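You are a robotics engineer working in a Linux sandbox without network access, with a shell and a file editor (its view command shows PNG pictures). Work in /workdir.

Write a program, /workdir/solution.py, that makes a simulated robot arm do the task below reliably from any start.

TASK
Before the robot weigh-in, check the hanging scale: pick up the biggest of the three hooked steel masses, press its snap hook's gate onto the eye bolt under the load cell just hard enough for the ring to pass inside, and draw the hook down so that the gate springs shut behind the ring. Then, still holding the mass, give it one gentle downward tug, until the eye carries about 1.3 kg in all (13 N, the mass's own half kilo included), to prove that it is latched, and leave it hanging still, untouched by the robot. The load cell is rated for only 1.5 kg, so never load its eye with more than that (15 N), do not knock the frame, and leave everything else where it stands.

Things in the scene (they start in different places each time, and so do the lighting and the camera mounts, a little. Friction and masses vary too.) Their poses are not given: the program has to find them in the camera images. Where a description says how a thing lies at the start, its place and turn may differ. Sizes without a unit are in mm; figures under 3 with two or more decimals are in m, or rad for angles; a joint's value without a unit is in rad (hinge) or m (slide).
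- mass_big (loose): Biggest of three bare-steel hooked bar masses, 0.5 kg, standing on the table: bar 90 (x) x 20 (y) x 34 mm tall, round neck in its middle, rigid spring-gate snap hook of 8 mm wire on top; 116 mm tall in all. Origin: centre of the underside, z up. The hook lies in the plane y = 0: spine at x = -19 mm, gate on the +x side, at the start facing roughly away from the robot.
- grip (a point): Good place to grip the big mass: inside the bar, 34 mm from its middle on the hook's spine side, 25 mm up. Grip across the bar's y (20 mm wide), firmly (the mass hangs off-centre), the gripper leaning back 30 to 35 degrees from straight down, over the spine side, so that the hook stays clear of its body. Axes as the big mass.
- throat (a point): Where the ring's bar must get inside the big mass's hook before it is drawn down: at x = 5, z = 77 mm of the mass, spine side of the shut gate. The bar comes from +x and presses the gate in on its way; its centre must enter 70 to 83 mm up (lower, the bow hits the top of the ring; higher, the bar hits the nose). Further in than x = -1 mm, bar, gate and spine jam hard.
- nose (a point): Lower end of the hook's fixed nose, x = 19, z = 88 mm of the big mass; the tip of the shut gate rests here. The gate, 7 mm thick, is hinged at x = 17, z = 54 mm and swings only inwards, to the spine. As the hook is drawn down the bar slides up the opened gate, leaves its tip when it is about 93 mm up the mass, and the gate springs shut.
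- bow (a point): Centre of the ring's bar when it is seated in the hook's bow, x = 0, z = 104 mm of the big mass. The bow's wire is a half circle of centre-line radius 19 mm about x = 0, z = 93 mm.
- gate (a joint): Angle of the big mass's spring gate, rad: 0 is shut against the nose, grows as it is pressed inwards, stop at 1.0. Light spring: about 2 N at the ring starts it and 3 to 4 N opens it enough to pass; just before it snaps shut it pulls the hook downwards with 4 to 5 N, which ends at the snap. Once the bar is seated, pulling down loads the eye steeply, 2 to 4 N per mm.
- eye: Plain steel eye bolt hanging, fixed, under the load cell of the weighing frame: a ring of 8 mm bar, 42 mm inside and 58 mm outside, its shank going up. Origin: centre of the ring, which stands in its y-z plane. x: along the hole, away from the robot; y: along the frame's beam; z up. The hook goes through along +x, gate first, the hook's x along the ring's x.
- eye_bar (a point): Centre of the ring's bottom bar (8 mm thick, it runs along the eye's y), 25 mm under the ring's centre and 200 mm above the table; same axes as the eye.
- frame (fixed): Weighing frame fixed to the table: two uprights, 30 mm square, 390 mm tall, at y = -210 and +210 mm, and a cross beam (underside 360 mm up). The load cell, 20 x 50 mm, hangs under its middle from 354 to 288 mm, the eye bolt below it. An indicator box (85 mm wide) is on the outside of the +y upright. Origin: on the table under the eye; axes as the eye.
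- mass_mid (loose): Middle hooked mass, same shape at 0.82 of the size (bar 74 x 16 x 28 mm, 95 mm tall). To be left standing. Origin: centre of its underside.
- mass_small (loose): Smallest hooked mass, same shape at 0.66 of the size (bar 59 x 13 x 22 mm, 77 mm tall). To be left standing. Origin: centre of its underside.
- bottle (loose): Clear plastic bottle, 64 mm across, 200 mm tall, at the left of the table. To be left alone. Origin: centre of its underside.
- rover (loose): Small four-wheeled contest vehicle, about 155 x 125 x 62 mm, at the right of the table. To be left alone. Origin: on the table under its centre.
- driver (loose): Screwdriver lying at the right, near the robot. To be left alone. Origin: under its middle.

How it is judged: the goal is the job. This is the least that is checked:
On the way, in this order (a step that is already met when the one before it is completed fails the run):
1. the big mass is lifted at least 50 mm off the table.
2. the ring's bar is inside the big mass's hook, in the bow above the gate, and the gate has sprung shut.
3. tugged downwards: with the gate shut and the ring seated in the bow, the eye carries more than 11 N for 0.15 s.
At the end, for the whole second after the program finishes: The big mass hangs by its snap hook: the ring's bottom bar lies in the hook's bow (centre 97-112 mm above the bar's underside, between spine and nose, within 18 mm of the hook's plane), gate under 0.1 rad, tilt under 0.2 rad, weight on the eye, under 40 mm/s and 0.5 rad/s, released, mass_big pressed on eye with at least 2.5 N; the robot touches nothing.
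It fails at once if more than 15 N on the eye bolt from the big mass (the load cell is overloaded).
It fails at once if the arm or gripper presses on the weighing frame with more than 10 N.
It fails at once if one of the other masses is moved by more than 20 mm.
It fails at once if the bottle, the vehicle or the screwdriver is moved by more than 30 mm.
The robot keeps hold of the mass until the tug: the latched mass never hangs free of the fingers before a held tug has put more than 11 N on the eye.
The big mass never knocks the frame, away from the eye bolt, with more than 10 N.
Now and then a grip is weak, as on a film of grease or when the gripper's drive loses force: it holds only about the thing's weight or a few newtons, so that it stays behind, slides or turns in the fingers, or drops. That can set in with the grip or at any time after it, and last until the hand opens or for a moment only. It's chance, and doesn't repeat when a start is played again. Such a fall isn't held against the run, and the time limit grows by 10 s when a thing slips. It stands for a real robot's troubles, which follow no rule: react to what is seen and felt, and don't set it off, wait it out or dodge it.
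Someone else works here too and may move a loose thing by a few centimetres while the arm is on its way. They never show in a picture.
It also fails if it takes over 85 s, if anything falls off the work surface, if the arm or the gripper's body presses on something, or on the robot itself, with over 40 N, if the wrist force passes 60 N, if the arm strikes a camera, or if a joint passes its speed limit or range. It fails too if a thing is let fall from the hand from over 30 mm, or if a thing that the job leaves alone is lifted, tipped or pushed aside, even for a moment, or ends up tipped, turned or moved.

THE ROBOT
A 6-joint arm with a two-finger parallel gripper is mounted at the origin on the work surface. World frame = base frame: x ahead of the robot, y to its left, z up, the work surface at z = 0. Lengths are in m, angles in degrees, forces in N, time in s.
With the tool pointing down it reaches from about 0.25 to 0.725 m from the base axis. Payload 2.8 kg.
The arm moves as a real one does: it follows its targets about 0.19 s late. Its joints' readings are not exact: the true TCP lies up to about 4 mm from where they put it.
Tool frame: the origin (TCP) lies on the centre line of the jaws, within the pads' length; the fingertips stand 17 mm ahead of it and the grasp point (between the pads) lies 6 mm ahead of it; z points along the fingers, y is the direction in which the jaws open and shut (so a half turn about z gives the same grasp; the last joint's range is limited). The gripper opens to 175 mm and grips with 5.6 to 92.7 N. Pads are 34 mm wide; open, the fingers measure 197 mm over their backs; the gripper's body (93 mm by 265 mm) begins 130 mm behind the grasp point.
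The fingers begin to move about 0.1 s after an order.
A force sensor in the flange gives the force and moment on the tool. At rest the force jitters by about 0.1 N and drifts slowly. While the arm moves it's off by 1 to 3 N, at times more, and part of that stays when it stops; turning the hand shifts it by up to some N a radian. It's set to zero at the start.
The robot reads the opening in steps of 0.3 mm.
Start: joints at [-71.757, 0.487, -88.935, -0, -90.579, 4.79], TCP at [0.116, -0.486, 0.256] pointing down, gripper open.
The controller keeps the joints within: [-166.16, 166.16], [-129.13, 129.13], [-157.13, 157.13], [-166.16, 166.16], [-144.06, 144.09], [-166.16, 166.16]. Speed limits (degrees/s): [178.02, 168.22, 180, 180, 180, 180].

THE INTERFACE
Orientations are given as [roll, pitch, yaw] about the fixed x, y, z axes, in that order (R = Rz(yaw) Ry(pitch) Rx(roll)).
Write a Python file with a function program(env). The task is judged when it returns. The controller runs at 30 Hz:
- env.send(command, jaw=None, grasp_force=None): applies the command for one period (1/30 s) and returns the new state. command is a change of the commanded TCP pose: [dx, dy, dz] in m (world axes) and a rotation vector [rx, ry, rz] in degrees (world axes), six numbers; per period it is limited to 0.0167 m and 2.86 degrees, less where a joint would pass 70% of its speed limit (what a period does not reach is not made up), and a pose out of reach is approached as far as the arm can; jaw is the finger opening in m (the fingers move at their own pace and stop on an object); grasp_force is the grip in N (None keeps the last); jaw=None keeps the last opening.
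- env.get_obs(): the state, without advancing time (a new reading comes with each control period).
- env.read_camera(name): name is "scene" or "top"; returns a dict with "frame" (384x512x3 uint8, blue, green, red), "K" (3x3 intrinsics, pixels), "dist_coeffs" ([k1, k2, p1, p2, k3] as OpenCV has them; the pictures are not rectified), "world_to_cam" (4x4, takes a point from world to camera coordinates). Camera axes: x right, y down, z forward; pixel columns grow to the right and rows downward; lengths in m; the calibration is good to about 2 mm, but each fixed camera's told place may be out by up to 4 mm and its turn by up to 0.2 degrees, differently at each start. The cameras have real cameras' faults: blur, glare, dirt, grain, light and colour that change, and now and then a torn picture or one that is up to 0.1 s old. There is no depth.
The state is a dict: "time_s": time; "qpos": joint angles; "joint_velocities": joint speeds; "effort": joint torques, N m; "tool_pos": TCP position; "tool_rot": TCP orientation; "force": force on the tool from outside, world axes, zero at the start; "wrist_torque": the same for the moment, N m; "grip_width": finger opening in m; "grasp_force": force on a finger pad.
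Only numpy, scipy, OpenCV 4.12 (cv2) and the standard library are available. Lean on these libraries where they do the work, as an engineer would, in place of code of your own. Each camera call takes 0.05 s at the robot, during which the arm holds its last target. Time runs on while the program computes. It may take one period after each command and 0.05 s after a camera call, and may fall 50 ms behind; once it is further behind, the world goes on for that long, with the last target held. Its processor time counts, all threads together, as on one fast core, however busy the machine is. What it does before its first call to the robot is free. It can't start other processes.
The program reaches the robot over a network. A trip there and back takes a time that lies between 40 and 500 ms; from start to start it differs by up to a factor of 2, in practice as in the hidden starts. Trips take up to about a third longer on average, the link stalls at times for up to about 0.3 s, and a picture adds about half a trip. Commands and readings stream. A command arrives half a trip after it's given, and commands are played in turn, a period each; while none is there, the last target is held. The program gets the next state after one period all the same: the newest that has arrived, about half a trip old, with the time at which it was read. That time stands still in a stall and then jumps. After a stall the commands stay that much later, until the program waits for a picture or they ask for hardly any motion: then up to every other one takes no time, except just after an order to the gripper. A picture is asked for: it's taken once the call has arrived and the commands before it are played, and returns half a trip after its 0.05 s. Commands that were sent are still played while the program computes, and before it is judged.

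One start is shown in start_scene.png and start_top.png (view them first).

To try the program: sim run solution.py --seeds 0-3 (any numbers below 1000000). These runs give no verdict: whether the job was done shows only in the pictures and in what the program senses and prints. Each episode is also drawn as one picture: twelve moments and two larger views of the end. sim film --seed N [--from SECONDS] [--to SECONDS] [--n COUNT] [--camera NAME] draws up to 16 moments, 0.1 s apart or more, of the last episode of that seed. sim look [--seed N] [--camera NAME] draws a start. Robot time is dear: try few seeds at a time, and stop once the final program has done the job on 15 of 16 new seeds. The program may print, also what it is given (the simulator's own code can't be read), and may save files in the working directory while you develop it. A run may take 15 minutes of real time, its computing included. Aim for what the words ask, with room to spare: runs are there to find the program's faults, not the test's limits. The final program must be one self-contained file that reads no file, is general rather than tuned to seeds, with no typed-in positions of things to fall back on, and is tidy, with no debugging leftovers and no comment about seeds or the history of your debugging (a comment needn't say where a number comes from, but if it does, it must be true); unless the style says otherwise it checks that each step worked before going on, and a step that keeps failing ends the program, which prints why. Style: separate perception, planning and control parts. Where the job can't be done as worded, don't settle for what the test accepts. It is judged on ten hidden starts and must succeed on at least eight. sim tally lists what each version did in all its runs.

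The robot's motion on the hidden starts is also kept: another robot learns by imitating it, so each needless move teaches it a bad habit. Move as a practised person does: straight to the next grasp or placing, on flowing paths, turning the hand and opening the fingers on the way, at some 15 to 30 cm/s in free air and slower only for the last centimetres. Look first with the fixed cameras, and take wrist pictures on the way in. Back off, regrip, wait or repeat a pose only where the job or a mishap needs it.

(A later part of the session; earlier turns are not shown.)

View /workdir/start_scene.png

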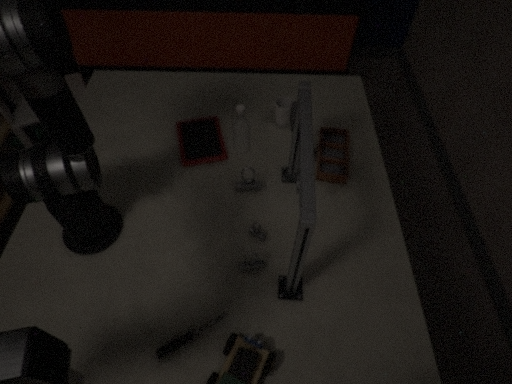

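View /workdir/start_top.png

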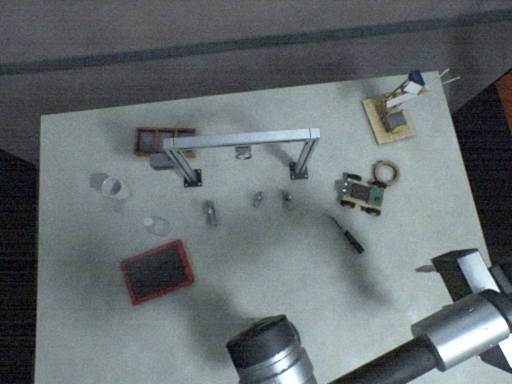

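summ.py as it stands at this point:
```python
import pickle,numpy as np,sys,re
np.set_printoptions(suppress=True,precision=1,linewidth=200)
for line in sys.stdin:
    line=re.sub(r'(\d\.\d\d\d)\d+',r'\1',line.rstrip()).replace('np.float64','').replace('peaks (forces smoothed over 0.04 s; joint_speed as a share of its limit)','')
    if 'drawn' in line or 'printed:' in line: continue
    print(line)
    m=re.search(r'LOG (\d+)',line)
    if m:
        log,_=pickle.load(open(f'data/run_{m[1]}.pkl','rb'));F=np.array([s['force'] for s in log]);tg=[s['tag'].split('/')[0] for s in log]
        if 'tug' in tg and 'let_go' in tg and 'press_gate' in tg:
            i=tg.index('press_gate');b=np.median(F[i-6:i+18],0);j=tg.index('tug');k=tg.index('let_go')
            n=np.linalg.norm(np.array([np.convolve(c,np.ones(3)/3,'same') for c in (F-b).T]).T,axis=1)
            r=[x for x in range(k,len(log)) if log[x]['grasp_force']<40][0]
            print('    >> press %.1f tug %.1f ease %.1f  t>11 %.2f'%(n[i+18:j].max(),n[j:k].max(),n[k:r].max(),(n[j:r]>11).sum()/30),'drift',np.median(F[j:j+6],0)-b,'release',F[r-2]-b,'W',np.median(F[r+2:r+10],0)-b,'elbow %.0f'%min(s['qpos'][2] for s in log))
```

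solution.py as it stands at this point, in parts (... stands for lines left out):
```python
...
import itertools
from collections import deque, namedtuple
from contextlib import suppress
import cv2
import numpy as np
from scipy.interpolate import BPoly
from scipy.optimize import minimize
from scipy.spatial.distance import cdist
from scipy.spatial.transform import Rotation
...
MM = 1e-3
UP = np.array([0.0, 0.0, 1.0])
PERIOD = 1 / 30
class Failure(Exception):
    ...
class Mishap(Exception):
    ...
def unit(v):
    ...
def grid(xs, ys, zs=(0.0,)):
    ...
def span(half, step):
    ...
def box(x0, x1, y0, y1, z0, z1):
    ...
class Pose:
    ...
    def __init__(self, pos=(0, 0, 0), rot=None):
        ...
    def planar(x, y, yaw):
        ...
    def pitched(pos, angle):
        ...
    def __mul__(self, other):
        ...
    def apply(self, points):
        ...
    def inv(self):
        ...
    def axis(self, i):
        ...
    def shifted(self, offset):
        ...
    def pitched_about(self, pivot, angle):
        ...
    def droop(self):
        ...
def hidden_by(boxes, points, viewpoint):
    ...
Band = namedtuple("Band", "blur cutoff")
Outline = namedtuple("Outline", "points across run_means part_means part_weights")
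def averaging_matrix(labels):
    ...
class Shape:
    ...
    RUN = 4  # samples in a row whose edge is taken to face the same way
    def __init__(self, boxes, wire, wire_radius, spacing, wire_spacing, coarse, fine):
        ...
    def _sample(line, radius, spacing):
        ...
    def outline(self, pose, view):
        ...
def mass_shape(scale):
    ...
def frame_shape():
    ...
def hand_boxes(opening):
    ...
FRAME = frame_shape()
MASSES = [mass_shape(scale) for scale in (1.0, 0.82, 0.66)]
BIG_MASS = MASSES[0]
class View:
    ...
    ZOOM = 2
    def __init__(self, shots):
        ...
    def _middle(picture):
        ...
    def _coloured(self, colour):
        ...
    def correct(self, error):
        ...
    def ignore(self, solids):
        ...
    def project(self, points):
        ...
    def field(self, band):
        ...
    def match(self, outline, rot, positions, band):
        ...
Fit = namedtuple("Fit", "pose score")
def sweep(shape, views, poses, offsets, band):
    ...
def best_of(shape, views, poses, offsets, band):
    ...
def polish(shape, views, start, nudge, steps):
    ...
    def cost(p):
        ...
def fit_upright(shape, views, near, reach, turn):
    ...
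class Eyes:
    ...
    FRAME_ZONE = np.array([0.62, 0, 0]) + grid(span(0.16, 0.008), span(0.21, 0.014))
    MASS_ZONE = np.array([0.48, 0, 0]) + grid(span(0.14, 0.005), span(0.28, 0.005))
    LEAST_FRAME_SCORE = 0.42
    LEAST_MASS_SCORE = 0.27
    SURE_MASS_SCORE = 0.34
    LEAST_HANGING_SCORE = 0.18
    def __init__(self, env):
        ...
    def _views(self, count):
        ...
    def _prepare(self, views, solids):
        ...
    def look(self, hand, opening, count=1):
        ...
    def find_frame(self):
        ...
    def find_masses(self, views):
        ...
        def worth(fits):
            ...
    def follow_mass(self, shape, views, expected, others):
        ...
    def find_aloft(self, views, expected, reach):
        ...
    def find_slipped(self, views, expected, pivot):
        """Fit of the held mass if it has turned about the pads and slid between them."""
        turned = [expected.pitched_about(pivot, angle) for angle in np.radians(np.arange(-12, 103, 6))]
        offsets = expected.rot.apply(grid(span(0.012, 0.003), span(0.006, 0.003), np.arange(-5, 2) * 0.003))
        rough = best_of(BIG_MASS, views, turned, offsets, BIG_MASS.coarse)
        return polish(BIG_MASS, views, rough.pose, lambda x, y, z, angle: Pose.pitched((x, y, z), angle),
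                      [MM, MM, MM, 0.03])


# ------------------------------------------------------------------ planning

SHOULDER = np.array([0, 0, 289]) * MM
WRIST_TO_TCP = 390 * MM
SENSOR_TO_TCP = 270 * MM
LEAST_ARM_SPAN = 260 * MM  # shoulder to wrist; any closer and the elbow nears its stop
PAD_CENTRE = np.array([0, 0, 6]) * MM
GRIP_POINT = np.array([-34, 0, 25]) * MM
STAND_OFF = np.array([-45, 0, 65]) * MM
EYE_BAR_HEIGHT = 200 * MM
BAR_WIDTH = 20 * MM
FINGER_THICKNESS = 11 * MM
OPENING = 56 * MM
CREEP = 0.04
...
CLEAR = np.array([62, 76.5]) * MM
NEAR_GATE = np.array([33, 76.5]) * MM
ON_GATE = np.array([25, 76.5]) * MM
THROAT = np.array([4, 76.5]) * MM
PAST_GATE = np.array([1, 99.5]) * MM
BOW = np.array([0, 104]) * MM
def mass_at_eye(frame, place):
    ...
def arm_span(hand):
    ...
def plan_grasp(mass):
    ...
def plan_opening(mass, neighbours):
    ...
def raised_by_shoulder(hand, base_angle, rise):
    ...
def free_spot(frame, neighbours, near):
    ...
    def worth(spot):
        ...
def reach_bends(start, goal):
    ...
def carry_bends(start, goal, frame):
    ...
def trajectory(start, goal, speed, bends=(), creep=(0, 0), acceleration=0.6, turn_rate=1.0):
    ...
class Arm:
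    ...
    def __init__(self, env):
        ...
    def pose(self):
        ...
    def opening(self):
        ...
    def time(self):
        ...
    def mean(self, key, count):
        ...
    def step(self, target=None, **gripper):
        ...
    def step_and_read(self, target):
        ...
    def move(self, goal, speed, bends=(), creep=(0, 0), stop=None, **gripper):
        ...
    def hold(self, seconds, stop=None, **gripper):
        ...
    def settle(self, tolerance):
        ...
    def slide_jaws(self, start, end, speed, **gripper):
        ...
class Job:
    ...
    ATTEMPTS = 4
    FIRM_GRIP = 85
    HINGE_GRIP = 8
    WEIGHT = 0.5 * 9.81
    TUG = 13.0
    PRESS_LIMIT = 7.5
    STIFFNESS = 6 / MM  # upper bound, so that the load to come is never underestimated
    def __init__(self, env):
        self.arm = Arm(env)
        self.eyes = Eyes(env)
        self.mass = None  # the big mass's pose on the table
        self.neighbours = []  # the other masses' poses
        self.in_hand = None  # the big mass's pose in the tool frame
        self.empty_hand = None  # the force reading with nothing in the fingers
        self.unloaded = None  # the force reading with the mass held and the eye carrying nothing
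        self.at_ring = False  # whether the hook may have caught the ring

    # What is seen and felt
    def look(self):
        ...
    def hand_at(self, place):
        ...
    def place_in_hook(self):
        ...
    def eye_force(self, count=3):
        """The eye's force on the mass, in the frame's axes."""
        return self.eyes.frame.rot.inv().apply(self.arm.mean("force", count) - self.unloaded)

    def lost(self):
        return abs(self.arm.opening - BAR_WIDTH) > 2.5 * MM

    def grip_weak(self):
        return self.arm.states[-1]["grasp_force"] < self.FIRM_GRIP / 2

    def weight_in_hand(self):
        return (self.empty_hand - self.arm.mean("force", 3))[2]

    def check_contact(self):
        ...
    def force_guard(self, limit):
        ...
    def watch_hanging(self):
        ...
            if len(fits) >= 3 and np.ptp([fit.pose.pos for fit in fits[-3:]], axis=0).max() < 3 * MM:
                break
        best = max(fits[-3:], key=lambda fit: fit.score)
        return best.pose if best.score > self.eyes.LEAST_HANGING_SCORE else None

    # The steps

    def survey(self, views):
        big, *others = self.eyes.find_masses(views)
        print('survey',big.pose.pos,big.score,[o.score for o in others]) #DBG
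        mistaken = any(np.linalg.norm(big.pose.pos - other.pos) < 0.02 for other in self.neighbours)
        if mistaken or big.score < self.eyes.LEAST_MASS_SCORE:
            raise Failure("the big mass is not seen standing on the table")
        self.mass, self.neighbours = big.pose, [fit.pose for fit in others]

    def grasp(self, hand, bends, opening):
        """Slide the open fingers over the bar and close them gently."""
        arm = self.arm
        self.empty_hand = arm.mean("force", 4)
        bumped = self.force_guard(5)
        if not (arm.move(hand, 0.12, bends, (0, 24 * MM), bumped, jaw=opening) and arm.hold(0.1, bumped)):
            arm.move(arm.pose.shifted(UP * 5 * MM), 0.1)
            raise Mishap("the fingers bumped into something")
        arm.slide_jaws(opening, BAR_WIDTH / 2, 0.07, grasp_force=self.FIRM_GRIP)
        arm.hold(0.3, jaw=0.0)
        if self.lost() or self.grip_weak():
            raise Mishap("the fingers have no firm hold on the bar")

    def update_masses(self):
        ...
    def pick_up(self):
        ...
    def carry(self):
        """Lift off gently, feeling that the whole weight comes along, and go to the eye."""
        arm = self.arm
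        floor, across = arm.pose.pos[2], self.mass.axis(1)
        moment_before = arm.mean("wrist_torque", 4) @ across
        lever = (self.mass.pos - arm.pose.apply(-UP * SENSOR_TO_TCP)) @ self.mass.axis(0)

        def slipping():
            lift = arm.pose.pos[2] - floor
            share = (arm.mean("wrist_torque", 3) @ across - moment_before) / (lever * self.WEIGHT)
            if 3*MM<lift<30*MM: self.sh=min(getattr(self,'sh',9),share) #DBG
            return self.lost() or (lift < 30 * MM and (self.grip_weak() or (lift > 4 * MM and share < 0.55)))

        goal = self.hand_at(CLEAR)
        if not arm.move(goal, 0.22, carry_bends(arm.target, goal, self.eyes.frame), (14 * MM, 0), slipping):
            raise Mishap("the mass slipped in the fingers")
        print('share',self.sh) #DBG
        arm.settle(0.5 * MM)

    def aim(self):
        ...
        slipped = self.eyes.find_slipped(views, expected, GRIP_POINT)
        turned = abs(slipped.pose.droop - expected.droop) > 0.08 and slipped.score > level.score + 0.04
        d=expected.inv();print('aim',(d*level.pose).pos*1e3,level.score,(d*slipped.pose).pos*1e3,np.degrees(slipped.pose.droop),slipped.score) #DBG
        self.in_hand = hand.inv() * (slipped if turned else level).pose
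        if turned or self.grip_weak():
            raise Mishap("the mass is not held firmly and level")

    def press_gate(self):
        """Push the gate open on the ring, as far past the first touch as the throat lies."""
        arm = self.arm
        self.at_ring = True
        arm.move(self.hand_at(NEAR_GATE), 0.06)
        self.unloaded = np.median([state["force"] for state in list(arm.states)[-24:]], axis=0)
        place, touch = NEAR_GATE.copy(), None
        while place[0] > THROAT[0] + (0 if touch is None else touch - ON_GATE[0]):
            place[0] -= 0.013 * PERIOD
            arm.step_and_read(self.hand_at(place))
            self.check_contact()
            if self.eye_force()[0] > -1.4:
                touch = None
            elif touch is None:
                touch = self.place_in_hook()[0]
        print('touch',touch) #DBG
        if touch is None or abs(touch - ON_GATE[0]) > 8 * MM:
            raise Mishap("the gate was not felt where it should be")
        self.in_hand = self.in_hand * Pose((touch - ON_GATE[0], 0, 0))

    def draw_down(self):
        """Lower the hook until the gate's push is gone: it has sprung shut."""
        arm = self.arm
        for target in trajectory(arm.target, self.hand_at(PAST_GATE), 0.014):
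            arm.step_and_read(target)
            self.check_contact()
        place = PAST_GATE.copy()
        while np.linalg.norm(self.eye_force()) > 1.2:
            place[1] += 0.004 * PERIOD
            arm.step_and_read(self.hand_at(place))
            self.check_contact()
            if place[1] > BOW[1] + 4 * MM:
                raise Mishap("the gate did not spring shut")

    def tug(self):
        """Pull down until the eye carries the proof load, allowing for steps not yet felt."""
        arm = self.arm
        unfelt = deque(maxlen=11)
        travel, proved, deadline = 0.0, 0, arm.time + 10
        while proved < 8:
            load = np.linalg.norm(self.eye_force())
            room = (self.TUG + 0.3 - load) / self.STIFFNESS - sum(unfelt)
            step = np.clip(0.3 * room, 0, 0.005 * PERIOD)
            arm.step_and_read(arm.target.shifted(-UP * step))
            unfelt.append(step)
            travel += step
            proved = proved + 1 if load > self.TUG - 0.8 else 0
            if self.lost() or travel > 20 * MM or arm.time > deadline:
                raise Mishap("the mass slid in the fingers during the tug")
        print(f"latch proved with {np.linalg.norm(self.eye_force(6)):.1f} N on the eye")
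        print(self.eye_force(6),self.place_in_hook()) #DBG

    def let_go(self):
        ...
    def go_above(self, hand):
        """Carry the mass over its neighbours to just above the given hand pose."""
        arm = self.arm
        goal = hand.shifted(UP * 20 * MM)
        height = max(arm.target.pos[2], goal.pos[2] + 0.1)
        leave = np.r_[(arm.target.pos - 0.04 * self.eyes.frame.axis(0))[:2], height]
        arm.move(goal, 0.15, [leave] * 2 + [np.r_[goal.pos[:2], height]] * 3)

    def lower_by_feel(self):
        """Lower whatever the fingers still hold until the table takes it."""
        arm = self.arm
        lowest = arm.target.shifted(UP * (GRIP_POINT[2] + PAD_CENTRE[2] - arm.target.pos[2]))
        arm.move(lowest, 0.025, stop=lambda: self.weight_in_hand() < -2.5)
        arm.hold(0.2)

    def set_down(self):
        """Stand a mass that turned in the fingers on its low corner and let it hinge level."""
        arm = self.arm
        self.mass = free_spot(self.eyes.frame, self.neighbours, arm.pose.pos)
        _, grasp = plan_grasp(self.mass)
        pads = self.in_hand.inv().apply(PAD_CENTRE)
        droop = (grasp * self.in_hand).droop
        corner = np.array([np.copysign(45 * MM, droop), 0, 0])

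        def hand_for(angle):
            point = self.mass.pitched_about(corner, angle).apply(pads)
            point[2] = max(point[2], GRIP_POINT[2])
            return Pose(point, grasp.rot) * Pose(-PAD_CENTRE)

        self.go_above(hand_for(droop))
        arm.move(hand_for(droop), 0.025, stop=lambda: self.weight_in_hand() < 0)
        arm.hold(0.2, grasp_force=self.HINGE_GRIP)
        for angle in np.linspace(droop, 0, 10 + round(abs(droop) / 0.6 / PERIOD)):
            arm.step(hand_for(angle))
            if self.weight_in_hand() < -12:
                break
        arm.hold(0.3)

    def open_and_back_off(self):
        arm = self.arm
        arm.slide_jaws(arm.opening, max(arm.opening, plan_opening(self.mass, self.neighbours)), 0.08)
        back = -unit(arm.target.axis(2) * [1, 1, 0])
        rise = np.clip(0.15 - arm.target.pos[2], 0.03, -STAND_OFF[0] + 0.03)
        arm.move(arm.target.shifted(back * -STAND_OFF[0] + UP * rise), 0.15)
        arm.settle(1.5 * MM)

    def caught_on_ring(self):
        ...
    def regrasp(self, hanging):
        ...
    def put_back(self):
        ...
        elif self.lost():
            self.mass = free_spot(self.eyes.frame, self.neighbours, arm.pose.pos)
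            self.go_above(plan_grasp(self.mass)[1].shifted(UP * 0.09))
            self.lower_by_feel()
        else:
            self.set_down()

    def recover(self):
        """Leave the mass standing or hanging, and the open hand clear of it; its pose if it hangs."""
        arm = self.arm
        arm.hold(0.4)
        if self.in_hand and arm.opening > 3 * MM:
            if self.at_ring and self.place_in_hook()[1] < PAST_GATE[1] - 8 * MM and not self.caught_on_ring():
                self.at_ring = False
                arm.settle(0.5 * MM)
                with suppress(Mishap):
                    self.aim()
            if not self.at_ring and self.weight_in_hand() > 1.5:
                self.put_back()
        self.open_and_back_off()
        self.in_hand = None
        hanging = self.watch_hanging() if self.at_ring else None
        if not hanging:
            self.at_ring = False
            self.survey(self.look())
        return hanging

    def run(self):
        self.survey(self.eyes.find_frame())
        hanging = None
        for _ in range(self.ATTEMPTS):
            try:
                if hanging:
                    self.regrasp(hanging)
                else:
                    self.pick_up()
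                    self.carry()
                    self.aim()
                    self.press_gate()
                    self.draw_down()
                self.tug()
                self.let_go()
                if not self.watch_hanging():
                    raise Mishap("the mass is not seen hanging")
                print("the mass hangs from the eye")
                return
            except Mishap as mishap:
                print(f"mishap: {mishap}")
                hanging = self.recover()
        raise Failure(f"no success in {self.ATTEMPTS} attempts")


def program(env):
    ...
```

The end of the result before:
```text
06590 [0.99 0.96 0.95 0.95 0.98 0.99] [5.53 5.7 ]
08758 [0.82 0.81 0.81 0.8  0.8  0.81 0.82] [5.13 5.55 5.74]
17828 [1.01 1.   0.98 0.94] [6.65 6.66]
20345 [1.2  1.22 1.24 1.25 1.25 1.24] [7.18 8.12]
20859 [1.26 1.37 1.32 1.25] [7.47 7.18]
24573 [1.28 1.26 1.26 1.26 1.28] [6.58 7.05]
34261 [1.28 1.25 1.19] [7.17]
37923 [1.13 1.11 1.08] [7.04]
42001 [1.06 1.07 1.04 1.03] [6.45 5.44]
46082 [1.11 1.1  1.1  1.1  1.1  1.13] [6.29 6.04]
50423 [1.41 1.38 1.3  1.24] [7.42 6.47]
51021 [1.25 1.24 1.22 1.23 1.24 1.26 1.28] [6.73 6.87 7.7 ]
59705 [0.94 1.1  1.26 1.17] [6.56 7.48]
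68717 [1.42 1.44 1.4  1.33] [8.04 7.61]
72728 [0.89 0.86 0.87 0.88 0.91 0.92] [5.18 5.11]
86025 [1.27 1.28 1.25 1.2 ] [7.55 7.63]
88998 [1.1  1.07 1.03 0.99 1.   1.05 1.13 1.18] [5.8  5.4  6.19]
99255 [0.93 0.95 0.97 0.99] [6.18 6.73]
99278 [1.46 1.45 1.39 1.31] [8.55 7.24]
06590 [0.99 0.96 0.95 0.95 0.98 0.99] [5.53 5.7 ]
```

```bash
cd /workdir; python3 - <<'E'
s=open('solution.py').read()
def rep(a,b,n=1):
    global s
    assert s.count(a)==n,(a,s.count(a))
    s=s.replace(a,b)
def between(a,b,new):
    global s
    i=s.index(a);j=s.index(b,i) if b else len(s);s=s[:i]+new+s[j:]
rep('''        self.empty_hand = None  # the force reading with nothing in the fingers
''','''        self.clarity = 0.0  # how well the big mass matched at the first look
        self.empty_force = self.empty_moment = None  # the readings with nothing in the fingers
''')
rep('''        self.empty_hand = arm.mean("force", 4)
''','')
rep("self.empty_hand - ","self.empty_force - ")
rep('''        arm.slide_jaws(opening, BAR''','''        self.empty_force, self.empty_moment = arm.mean("force", 4), arm.mean("wrist_torque", 4)
        arm.slide_jaws(opening, BAR''')
rep('''        moment_before = arm.mean("wrist_torque", 4) @ across
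''','')
rep('''(arm.mean("wrist_torque", 3) @ across - moment_before) /''','''(arm.mean("wrist_torque", 3) - self.empty_moment) @ across /''')
rep("share < 0.55","share < 0.65");rep("SENSOR_TO_TCP = 270","SENSOR_TO_TCP = 280")
between("    def survey(","    def grasp(",'''    def survey(self, views):
        """Find the three masses; False if the big one is not clearly seen standing."""
        big, *others = self.eyes.find_masses(views)
        print('survey',big.pose.pos,big.score,[o.score for o in others]) #DBG
        mistaken = any(np.linalg.norm(big.pose.pos - other.pos) < 0.02 for other in self.neighbours)
        if mistaken or big.score < max(self.eyes.LEAST_MASS_SCORE, 0.72 * self.clarity):
            return False
        self.mass = big.pose
        if not self.neighbours:
            self.neighbours, self.clarity = [fit.pose for fit in others], big.score
        return True

''')
rep('''    def grip_weak(''','''    def seated(self):
        return self.eye_force()[2] > 2.5

    def grip_weak(''')
between("    def draw_down(","    def tug(",'''    def draw_down(self):
        """Lower the hook until the gate's push is gone, which shows that it has sprung shut."""
        arm = self.arm
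        for target in trajectory(arm.target, self.hand_at(PAST_GATE), 0.014):
            arm.step_and_read(target)
            if self.seated():
                return
            self.check_contact()
        place = PAST_GATE.copy()
        while np.linalg.norm(self.eye_force()) > 1.2 and not self.seated():
            place[1] += 0.004 * PERIOD
            arm.step_and_read(self.hand_at(place))
            self.check_contact()
            if place[1] > BOW[1] + 4 * MM:
                raise Mishap("the gate did not spring shut")

''')
rep('''        unfelt = deque(maxlen=11)
''','''        self.tugged = True
        unfelt = deque(maxlen=11)
''')
rep('''        self.at_ring = False  # whether the hook may have caught the ring
''','''        self.at_ring = False  # whether the hook may have caught the ring
        self.tugged = False  # whether a tug has been tried
''')
between("    def set_down(","    def open_and_back_off",'''    def set_down(self):
        """Stand a mass that turned in the fingers on its low end and let it hinge level.

        The pads swing round the bar's edge on a slightly short radius, which keeps that edge down.
        """
        arm = self.arm
        self.mass = free_spot(self.eyes.frame, self.neighbours, arm.pose.pos)
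        _, grasp = plan_grasp(self.mass)
        edge = np.array([np.copysign(45 * MM, (grasp * self.in_hand).droop), 0, 0])
        tipped = self.mass.pitched_about(edge, (grasp * self.in_hand).droop)
        self.go_above(tipped * self.in_hand.inv())
        self.lower_by_feel(0.015)
        arm.hold(0.2, grasp_force=self.HINGE_GRIP)
        pivot = self.mass.apply(edge)
        radius = arm.pose.apply(PAD_CENTRE) - pivot - UP * 2 * MM
        swing = Rotation.from_rotvec(self.mass.axis(1) * np.sign(-edge[0]) * 0.6 * PERIOD)
        while (pivot + radius)[2] > GRIP_POINT[2] and self.weight_in_hand() > -20:
            arm.step_and_read(Pose(pivot + radius, grasp.rot) * Pose(-PAD_CENTRE))
            radius = swing.apply(radius)
        arm.hold(0.3)

''')
rep("def lower_by_feel(self):","def lower_by_feel(self, speed=0.025):");rep("arm.move(lowest, 0.025, stop=lambda: self.weight_in_hand() < -2.5)","arm.move(lowest, speed, stop=lambda: self.weight_in_hand() < 0)")
rep("        goal = hand.shifted(UP * 20 * MM)","        goal = hand.shifted(UP * 25 * MM)")
between("    def recover(",None,'''    def recover_at_ring(self):
        """Draw a hook that is still outside back in front of the eye; seat one that is inside."""
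        arm = self.arm
        if self.place_in_hook()[1] < PAST_GATE[1] - 8 * MM and not self.caught_on_ring():
            self.at_ring = False
            arm.settle(0.5 * MM)
            with suppress(Mishap):
                self.aim()
        elif not self.seated():
            arm.move(self.hand_at(BOW), 0.008, stop=lambda: np.linalg.norm(self.eye_force()) > self.PRESS_LIMIT
                     or self.seated())

    def recover(self):
        """Get to a known state after a mishap and return the steps that lead from it to the tug."""
        arm = self.arm
        arm.hold(0.4)
        if self.in_hand and arm.opening > 3 * MM:
            if self.at_ring and not self.tugged:
                self.recover_at_ring()
                if self.at_ring and self.seated() and not self.lost():
                    return []
            if not self.at_ring and self.weight_in_hand() > 1.5:
                self.put_back()
        self.open_and_back_off()
        self.in_hand = None
        hanging = self.at_ring and self.watch_hanging()
        if hanging:
            return [lambda: self.regrasp(hanging)]
        self.at_ring = self.tugged = False
        if not self.survey(self.look()):
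            arm.move(arm.target.shifted(UP * 0.15 - unit(arm.target.pos * [1, 1, 0]) * 0.08), 0.25)
            arm.settle(1.5 * MM)
            if not self.survey(self.look()):
                raise Failure("the big mass neither hangs nor stands; it has probably fallen over")
        return self.hooking_steps()

    # The whole job

    def hooking_steps(self):
        return [self.pick_up, self.carry, self.aim, self.press_gate, self.draw_down]

    def run(self):
        if not self.survey(self.eyes.find_frame()):
            raise Failure("the big mass cannot be seen")
        steps = self.hooking_steps()
        for _ in range(self.ATTEMPTS):
            try:
                for step in steps + [self.tug, self.let_go]:
                    step()
                if not self.watch_hanging():
                    raise Mishap("the mass is not seen hanging")
                print("the mass hangs from the eye")
                return
            except Mishap as mishap:
                print(f"mishap: {mishap}")
                steps = self.recover()
        raise Failure(f"no success in {self.ATTEMPTS} attempts")


def program(env):
    try:
        Job(env).run()
    except Failure as reason:
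        print(f"stopped: {reason}")
''')
rep("np.arange(-12, 103, 6)","np.arange(-12, 115, 6)")
open('solution.py','w').write(s)
E
cat > plan.py <<'E'
PLAN={'24573':('carry',45,9999,0),'46082':('press_gate',55,9999,0),'88998':('draw_down',40,15,1),'72728':('carry',12,25,1)}
E
cat solution.py wrap.py plan.py inj.py > dev.py; sim run dev.py --seeds 0,5,14,17 | python3 summ.py
```

```text
seed 0: ran (36.22 s, 2.38 s of it while the program computed)
  : {'wrist_N': 8.3, 'joint_speed': 0.37}
    INJECT ('press_gate', 55, 9999, 0)
    survey [0.504 0.172 0.    ] 0.536 [(0.426), (0.470)]
    follow [0. 0. 0.] 0.521
    opening 0.056 -147.000
    mishap: the fingers have no firm hold on the bar
    survey [0.504 0.171 0.    ] 0.539 [(0.284), (0.418)]
    follow [-0.031  0.001  0.    ] 0.530
    opening 0.056 -147.0
    share 1.062
    aim [-1.546 -1.718  0.    ] 0.436 [-1.870 -1.891 -0.569] 0.557 0.441
    touch 0.026
    latch proved with 12.3 N on the eye
    [ 2.161  0.296 12.154 ] [0.000 0.099]
    hang [-8.066 -0.820 96.    ] 0.422
    hang [-0.572 -0.988 96.    ] 0.435
    hang [ 0.25 -0.5  96.  ] 0.433
    hang [-6.574 -0.479 96.    ] 0.414
    hang [-2.785 -0.314 96.    ] 0.413
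    hang [-0.796 -0.843 96.    ] 0.432
    hang [ 0.046 -0.656 96.    ] 0.429
    the mass hangs from the eye
    LOG 46082
    >> press 4.6 tug 12.6 ease 12.6  t>11 2.83 drift [-1.8  0.5  3.2] release [ 2.   0.7 10. ] W [0.6 0.4 5. ] elbow -149
seed 5: ran (26.0 s, 1.45 s of it while the program computed)
  : {'wrist_N': 8.42, 'joint_speed': 0.52}
    INJECT ('draw_down', 40, 15, 1)
    survey [0.420 0.148 0.    ] 0.578 [(0.613), (0.472)]
    follow [ 0.162 -0.078  0.    ] 0.562
    opening 0.056 -147.000
    share 0.942
    aim [-1.564 -2.758 -0.    ] 0.392 [-2.058 -2.063 -1.781] 0.895 0.401
    touch 0.026
    latch proved with 12.6 N on the eye
    [-0.658 -1.881 12.410] [0.000 0.096]
    hang [-7.905 -0.138 96.    ] 0.410
    hang [ 1.  0. 96.] 0.405
    hang [-7.862  0.322 96.    ] 0.405
    hang [ 0.562  0.125  96.    ] 0.411
    hang [ 0.375  0.25  96.   ] 0.405
    hang [-7.796  0.156 96.    ] 0.406
    hang [-8.015  0.218 96.    ] 0.408
    hang [ 0.242  0.078 96.    ] 0.407
    hang [ 0.242  0.078 96.    ] 0.405
    hang [ 0.710  0.265 96.    ] 0.410
    the mass hangs from the eye
    LOG 88998
    >> press 4.6 tug 12.7 ease 12.8  t>11 1.43 drift [ 0.4 -0.1  5.6] release [-0.3  0.2  4.6] W [ 0.2 -0.   5.6] elbow -148
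seed 14: ran (32.32 s, 2.48 s of it while the program computed)
  : {'wrist_N': 8.56, 'joint_speed': 0.36}
    INJECT ('carry', 12, 25, 1)
    survey [0.522 0.187 0.    ] 0.563 [(0.467), (0.488)]
    follow [-0.100 -0.084  0.    ] 0.516
    opening 0.056 -147.000
    mishap: the mass slipped in the fingers
    survey [0.521 0.188 0.    ] 0.553 [(0.428), (0.442)]
    follow [ 0.091 -0.564  0.    ] 0.521
    opening 0.056 -147.000
    share 0.846
    aim [-0.906  0.562  0.    ] 0.396 [-2.358  0.378  1.939] 1.410 0.407
    touch 0.026
    latch proved with 12.5 N on the eye
    [-2.114 -0.096 12.309] [-0.000  0.103]
    hang [-0.601  0.418  96.    ] 0.412
    hang [-1.5   0.75 96.  ] 0.416
    hang [-0.695  0.496 96.    ] 0.409
    the mass hangs from the eye
    LOG 72728
    >> press 4.2 tug 12.7 ease 12.8  t>11 1.87 drift [0.1 0.2 0.2] release [ 0.  -1.2  7.7] W [0.1 0.  4.2] elbow -145
seed 17: ran (24.34 s, 3.08 s of it while the program computed)
  : {'wrist_N': 14.86, 'joint_speed': 0.37}
    INJECT ('carry', 45, 9999, 0)
    survey [ 0.515 -0.119  0.    ] 0.555 [(0.692), (0.599)]
    follow [-0.377  0.229  0.    ] 0.498
    nb 0 [-0.307 -0.193  0.    ] [-13.652  79.803   0.    ] 0.638
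    opening 0.056 -147.000
    share 1.210
    aim [ 26.5  -11.75   0.  ] 0.197 [-75.422  -7.525 -20.058] 101.091 0.250
    mishap: the mass is not held firmly and level
    survey [ 0.543 -0.126  0.    ] 0.283 [(0.610), (0.560)]
    survey [ 0.551 -0.126  0.    ] 0.283 [(0.630), (0.591)]
    stopped: the big mass neither hangs nor stands; it has probably fallen over
    LOG 24573
4 run
```

```bash
cd /workdir; python3 plot.py 24573 10 20; python3 -c "
import pickle,numpy as np
np.set_printoptions(suppress=True,precision=1)
for s in pickle.load(open('data/run_24573.pkl','rb'))[0][::4]:
  if 12.5<s['time_s']<19:print(round(s['time_s'],1),s['tag'],s['tool_pos']*1e3,s['cmd']*1e3,s['force'])
"
```

View /workdir/pics/l.png

```text
12.6 lower_by_feel/move [ 613.9 -130.7  126.4] [ 613.7 -130.9  119.1] [-1.3 -1.2 -7.7]
12.7 lower_by_feel/move [ 614.1 -131.   122.3] [ 613.7 -130.9  117.1] [-0.7 -1.4 -6.2]
12.8 lower_by_feel/move [ 614.2 -131.2  120.4] [ 613.7 -130.9  115.1] [-1.2 -1.4 -5.9]
12.9 lower_by_feel/move [ 614.1 -131.2  117.9] [ 613.7 -130.9  113.1] [-0.6 -1.1 -6.3]
13.1 lower_by_feel/move [ 614.  -131.2  115.7] [ 613.7 -130.9  111.1] [-0.5 -1.7 -5.9]
13.2 lower_by_feel/move [ 613.8 -131.2  113.4] [ 613.7 -130.9  109.1] [-0.8 -1.7 -6.3]
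13.3 lower_by_feel/move [ 613.7 -131.2  111.3] [ 613.7 -130.9  107.1] [-0.8 -1.5 -6.6]
13.5 lower_by_feel/move [ 614.5 -131.4  110.1] [ 613.7 -130.9  105.1] [-0.7 -1.8 -2.2]
13.6 lower_by_feel/hold [ 615.7 -131.7  109.6] [ 613.7 -130.9  104.1] [-0.3 -1.8  3.7]
13.8 lower_by_feel/hold [ 616.8 -132.   109.1] [ 613.7 -130.9  104.1] [ 0.5 -1.7  7.9]
13.9 set_down/hold [ 617.2 -132.1  109. ] [ 613.7 -130.9  104.1] [ 0.4 -1.5  8.1]
14.0 set_down/step_and_read [ 617.3 -132.1  108.9] [ 615.3 -132.1  108.1] [ 0.4 -1.4  8.5]
14.2 set_down/step_and_read [ 617.3 -132.5  108.7] [ 606.9 -131.7  111.9] [ 0.5 -1.4  7.4]
14.3 set_down/step_and_read [ 613.8 -132.7  109.4] [ 598.2 -131.3  115. ] [ 0.1 -1.2  0. ]
14.4 set_down/step_and_read [ 604.3 -131.7  110.2] [ 589.3 -130.8  117.5] [-1.2 -0.7 -6.9]
14.6 set_down/step_and_read [ 595.2 -131.3  114.4] [ 580.3 -130.4  119.2] [-1.2 -1.7 -7. ]
14.7 set_down/step_and_read [ 586.8 -131.   117.9] [ 571.1 -130.   120.2] [-1.2 -1.4 -5.9]
14.8 set_down/step_and_read [ 579.6 -130.7  119.6] [ 561.9 -129.5  120.5] [-1.  -1.4 -7.3]
14.9 set_down/step_and_read [ 569.5 -130.3  121. ] [ 559.6 -129.4  120.4] [-1.9 -1.7 -6.9]
15.1 set_down/step_and_read [ 564.8 -130.1  121.4] [ 550.4 -129.   119.7] [ 0.1 -1.5 -6.5]
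15.2 set_down/step_and_read [ 559.5 -129.7  120.5] [ 541.2 -128.6  118.3] [-0.9 -1.5 -7.2]
15.3 set_down/step_and_read [ 551.7 -129.3  120. ] [ 532.3 -128.1  116.2] [ 0.1 -1.8 -6.7]
15.5 set_down/step_and_read [ 542.5 -129.   119.2] [ 523.5 -127.7  113.4] [ 0.2 -1.3 -6.2]
15.6 set_down/step_and_read [ 534.  -128.6  117.2] [ 515.  -127.3  109.9] [-1.1 -1.7 -6.8]
15.7 set_down/step_and_read [ 525.2 -128.2  114.5] [ 506.8 -126.9  105.7] [-0.4 -0.7 -5.8]
15.9 set_down/step_and_read [ 516.4 -127.8  111. ] [ 498.9 -126.6  100.8] [ 0.2 -1.  -6.7]
16.0 set_down/step_and_read [ 509.4 -127.8  109. ] [ 491.5 -126.2   95.4] [-0.7 -1.3  9.5]
16.1 set_down/step_and_read [ 502.7 -127.7  106.1] [ 484.5 -125.9   89.3] [-1.5 -1.3 11.6]
16.3 set_down/step_and_read [ 496.6 -127.6  101.8] [ 478.  -125.6   82.8] [ 3.1 -1.7 10.6]
16.4 set_down/step_and_read [ 489.4 -127.3   95.8] [ 472.1 -125.3   75.7] [ 3.1 -1.2 11.2]
16.6 set_down/step_and_read [ 482.7 -126.9   89.1] [ 466.7 -125.1   68.2] [ 2.1 -0.3 10.6]
16.7 set_down/step_and_read [ 476.6 -126.6   82. ] [ 462.  -124.8   60.2] [ 2.2 -0.1 11.6]
16.8 set_down/step_and_read [ 471.5 -126.4   75. ] [ 457.9 -124.6   52. ] [ 1.8  0.  11.7]
16.9 set_down/step_and_read [ 466.4 -126.2   66.6] [ 454.5 -124.5   43.4] [ 1.9 -0.3 11.6]
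17.1 set_down/step_and_read [ 462.5 -126.    58.9] [ 451.8 -124.4   34.6] [ 0.6 -0.1 10.8]
17.2 set_down/hold [ 459.7 -126.    51.8] [ 450.7 -124.3   30.1] [ 1.2  0.4 10.7]
17.4 set_down/hold [ 457.1 -126.1   43.3] [ 450.7 -124.3   30.1] [ 2.8 -0.7 10.1]
17.5 open_and_back_off/slide_jaws [ 455.6 -126.    38.6] [ 450.7 -124.3   30.1] [ 3.  -0.6 10.5]
17.6 open_and_back_off/slide_jaws [ 455.4 -126.    37.5] [ 450.7 -124.3   30.1] [-1.5  0.8 15.4]
17.7 open_and_back_off/slide_jaws [ 453.2 -125.4   34.6] [ 450.7 -124.3   30.1] [-0.2 -1.2 -0.1]
17.9 open_and_back_off/slide_jaws [ 451.7 -125.    32.3] [ 450.7 -124.3   30.1] [-1.  -1.2 -0.4]
18.0 open_and_back_off/move [ 451.2 -124.8   31.4] [ 450.2 -124.3   30.9] [-0.8 -1.7 -0.4]
18.1 open_and_back_off/move [ 451.  -124.8   31.1] [ 445.2 -124.    39.2] [ 0.3 -1.7 -0.1]
18.3 open_and_back_off/move [ 447.9 -123.4   31. ] [ 435.7 -123.6   55.1] [ 0.1 -1.3 -1.7]
18.4 open_and_back_off/move [ 442.2 -123.    40.2] [ 425.7 -123.1   71.7] [-0.9 -0.9 -1.4]
18.6 open_and_back_off/move [ 434.1 -122.7   56.8] [ 415.8 -122.7   88.4] [-0.7 -1.3 -1.3]
18.7 open_and_back_off/move [ 425.6 -122.4   72.6] [ 407.9 -122.3  101.4] [-1.1 -2.6  0.4]
18.8 open_and_back_off/move [ 416.6 -122.2   88.9] [ 405.8 -122.2  105. ] [-2.2 -1.4 -0.3]
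18.9 open_and_back_off/settle [ 410.3 -122.2  100.5] [ 405.7 -122.2  105.1] [-1.4 -1.5  0.5]
```

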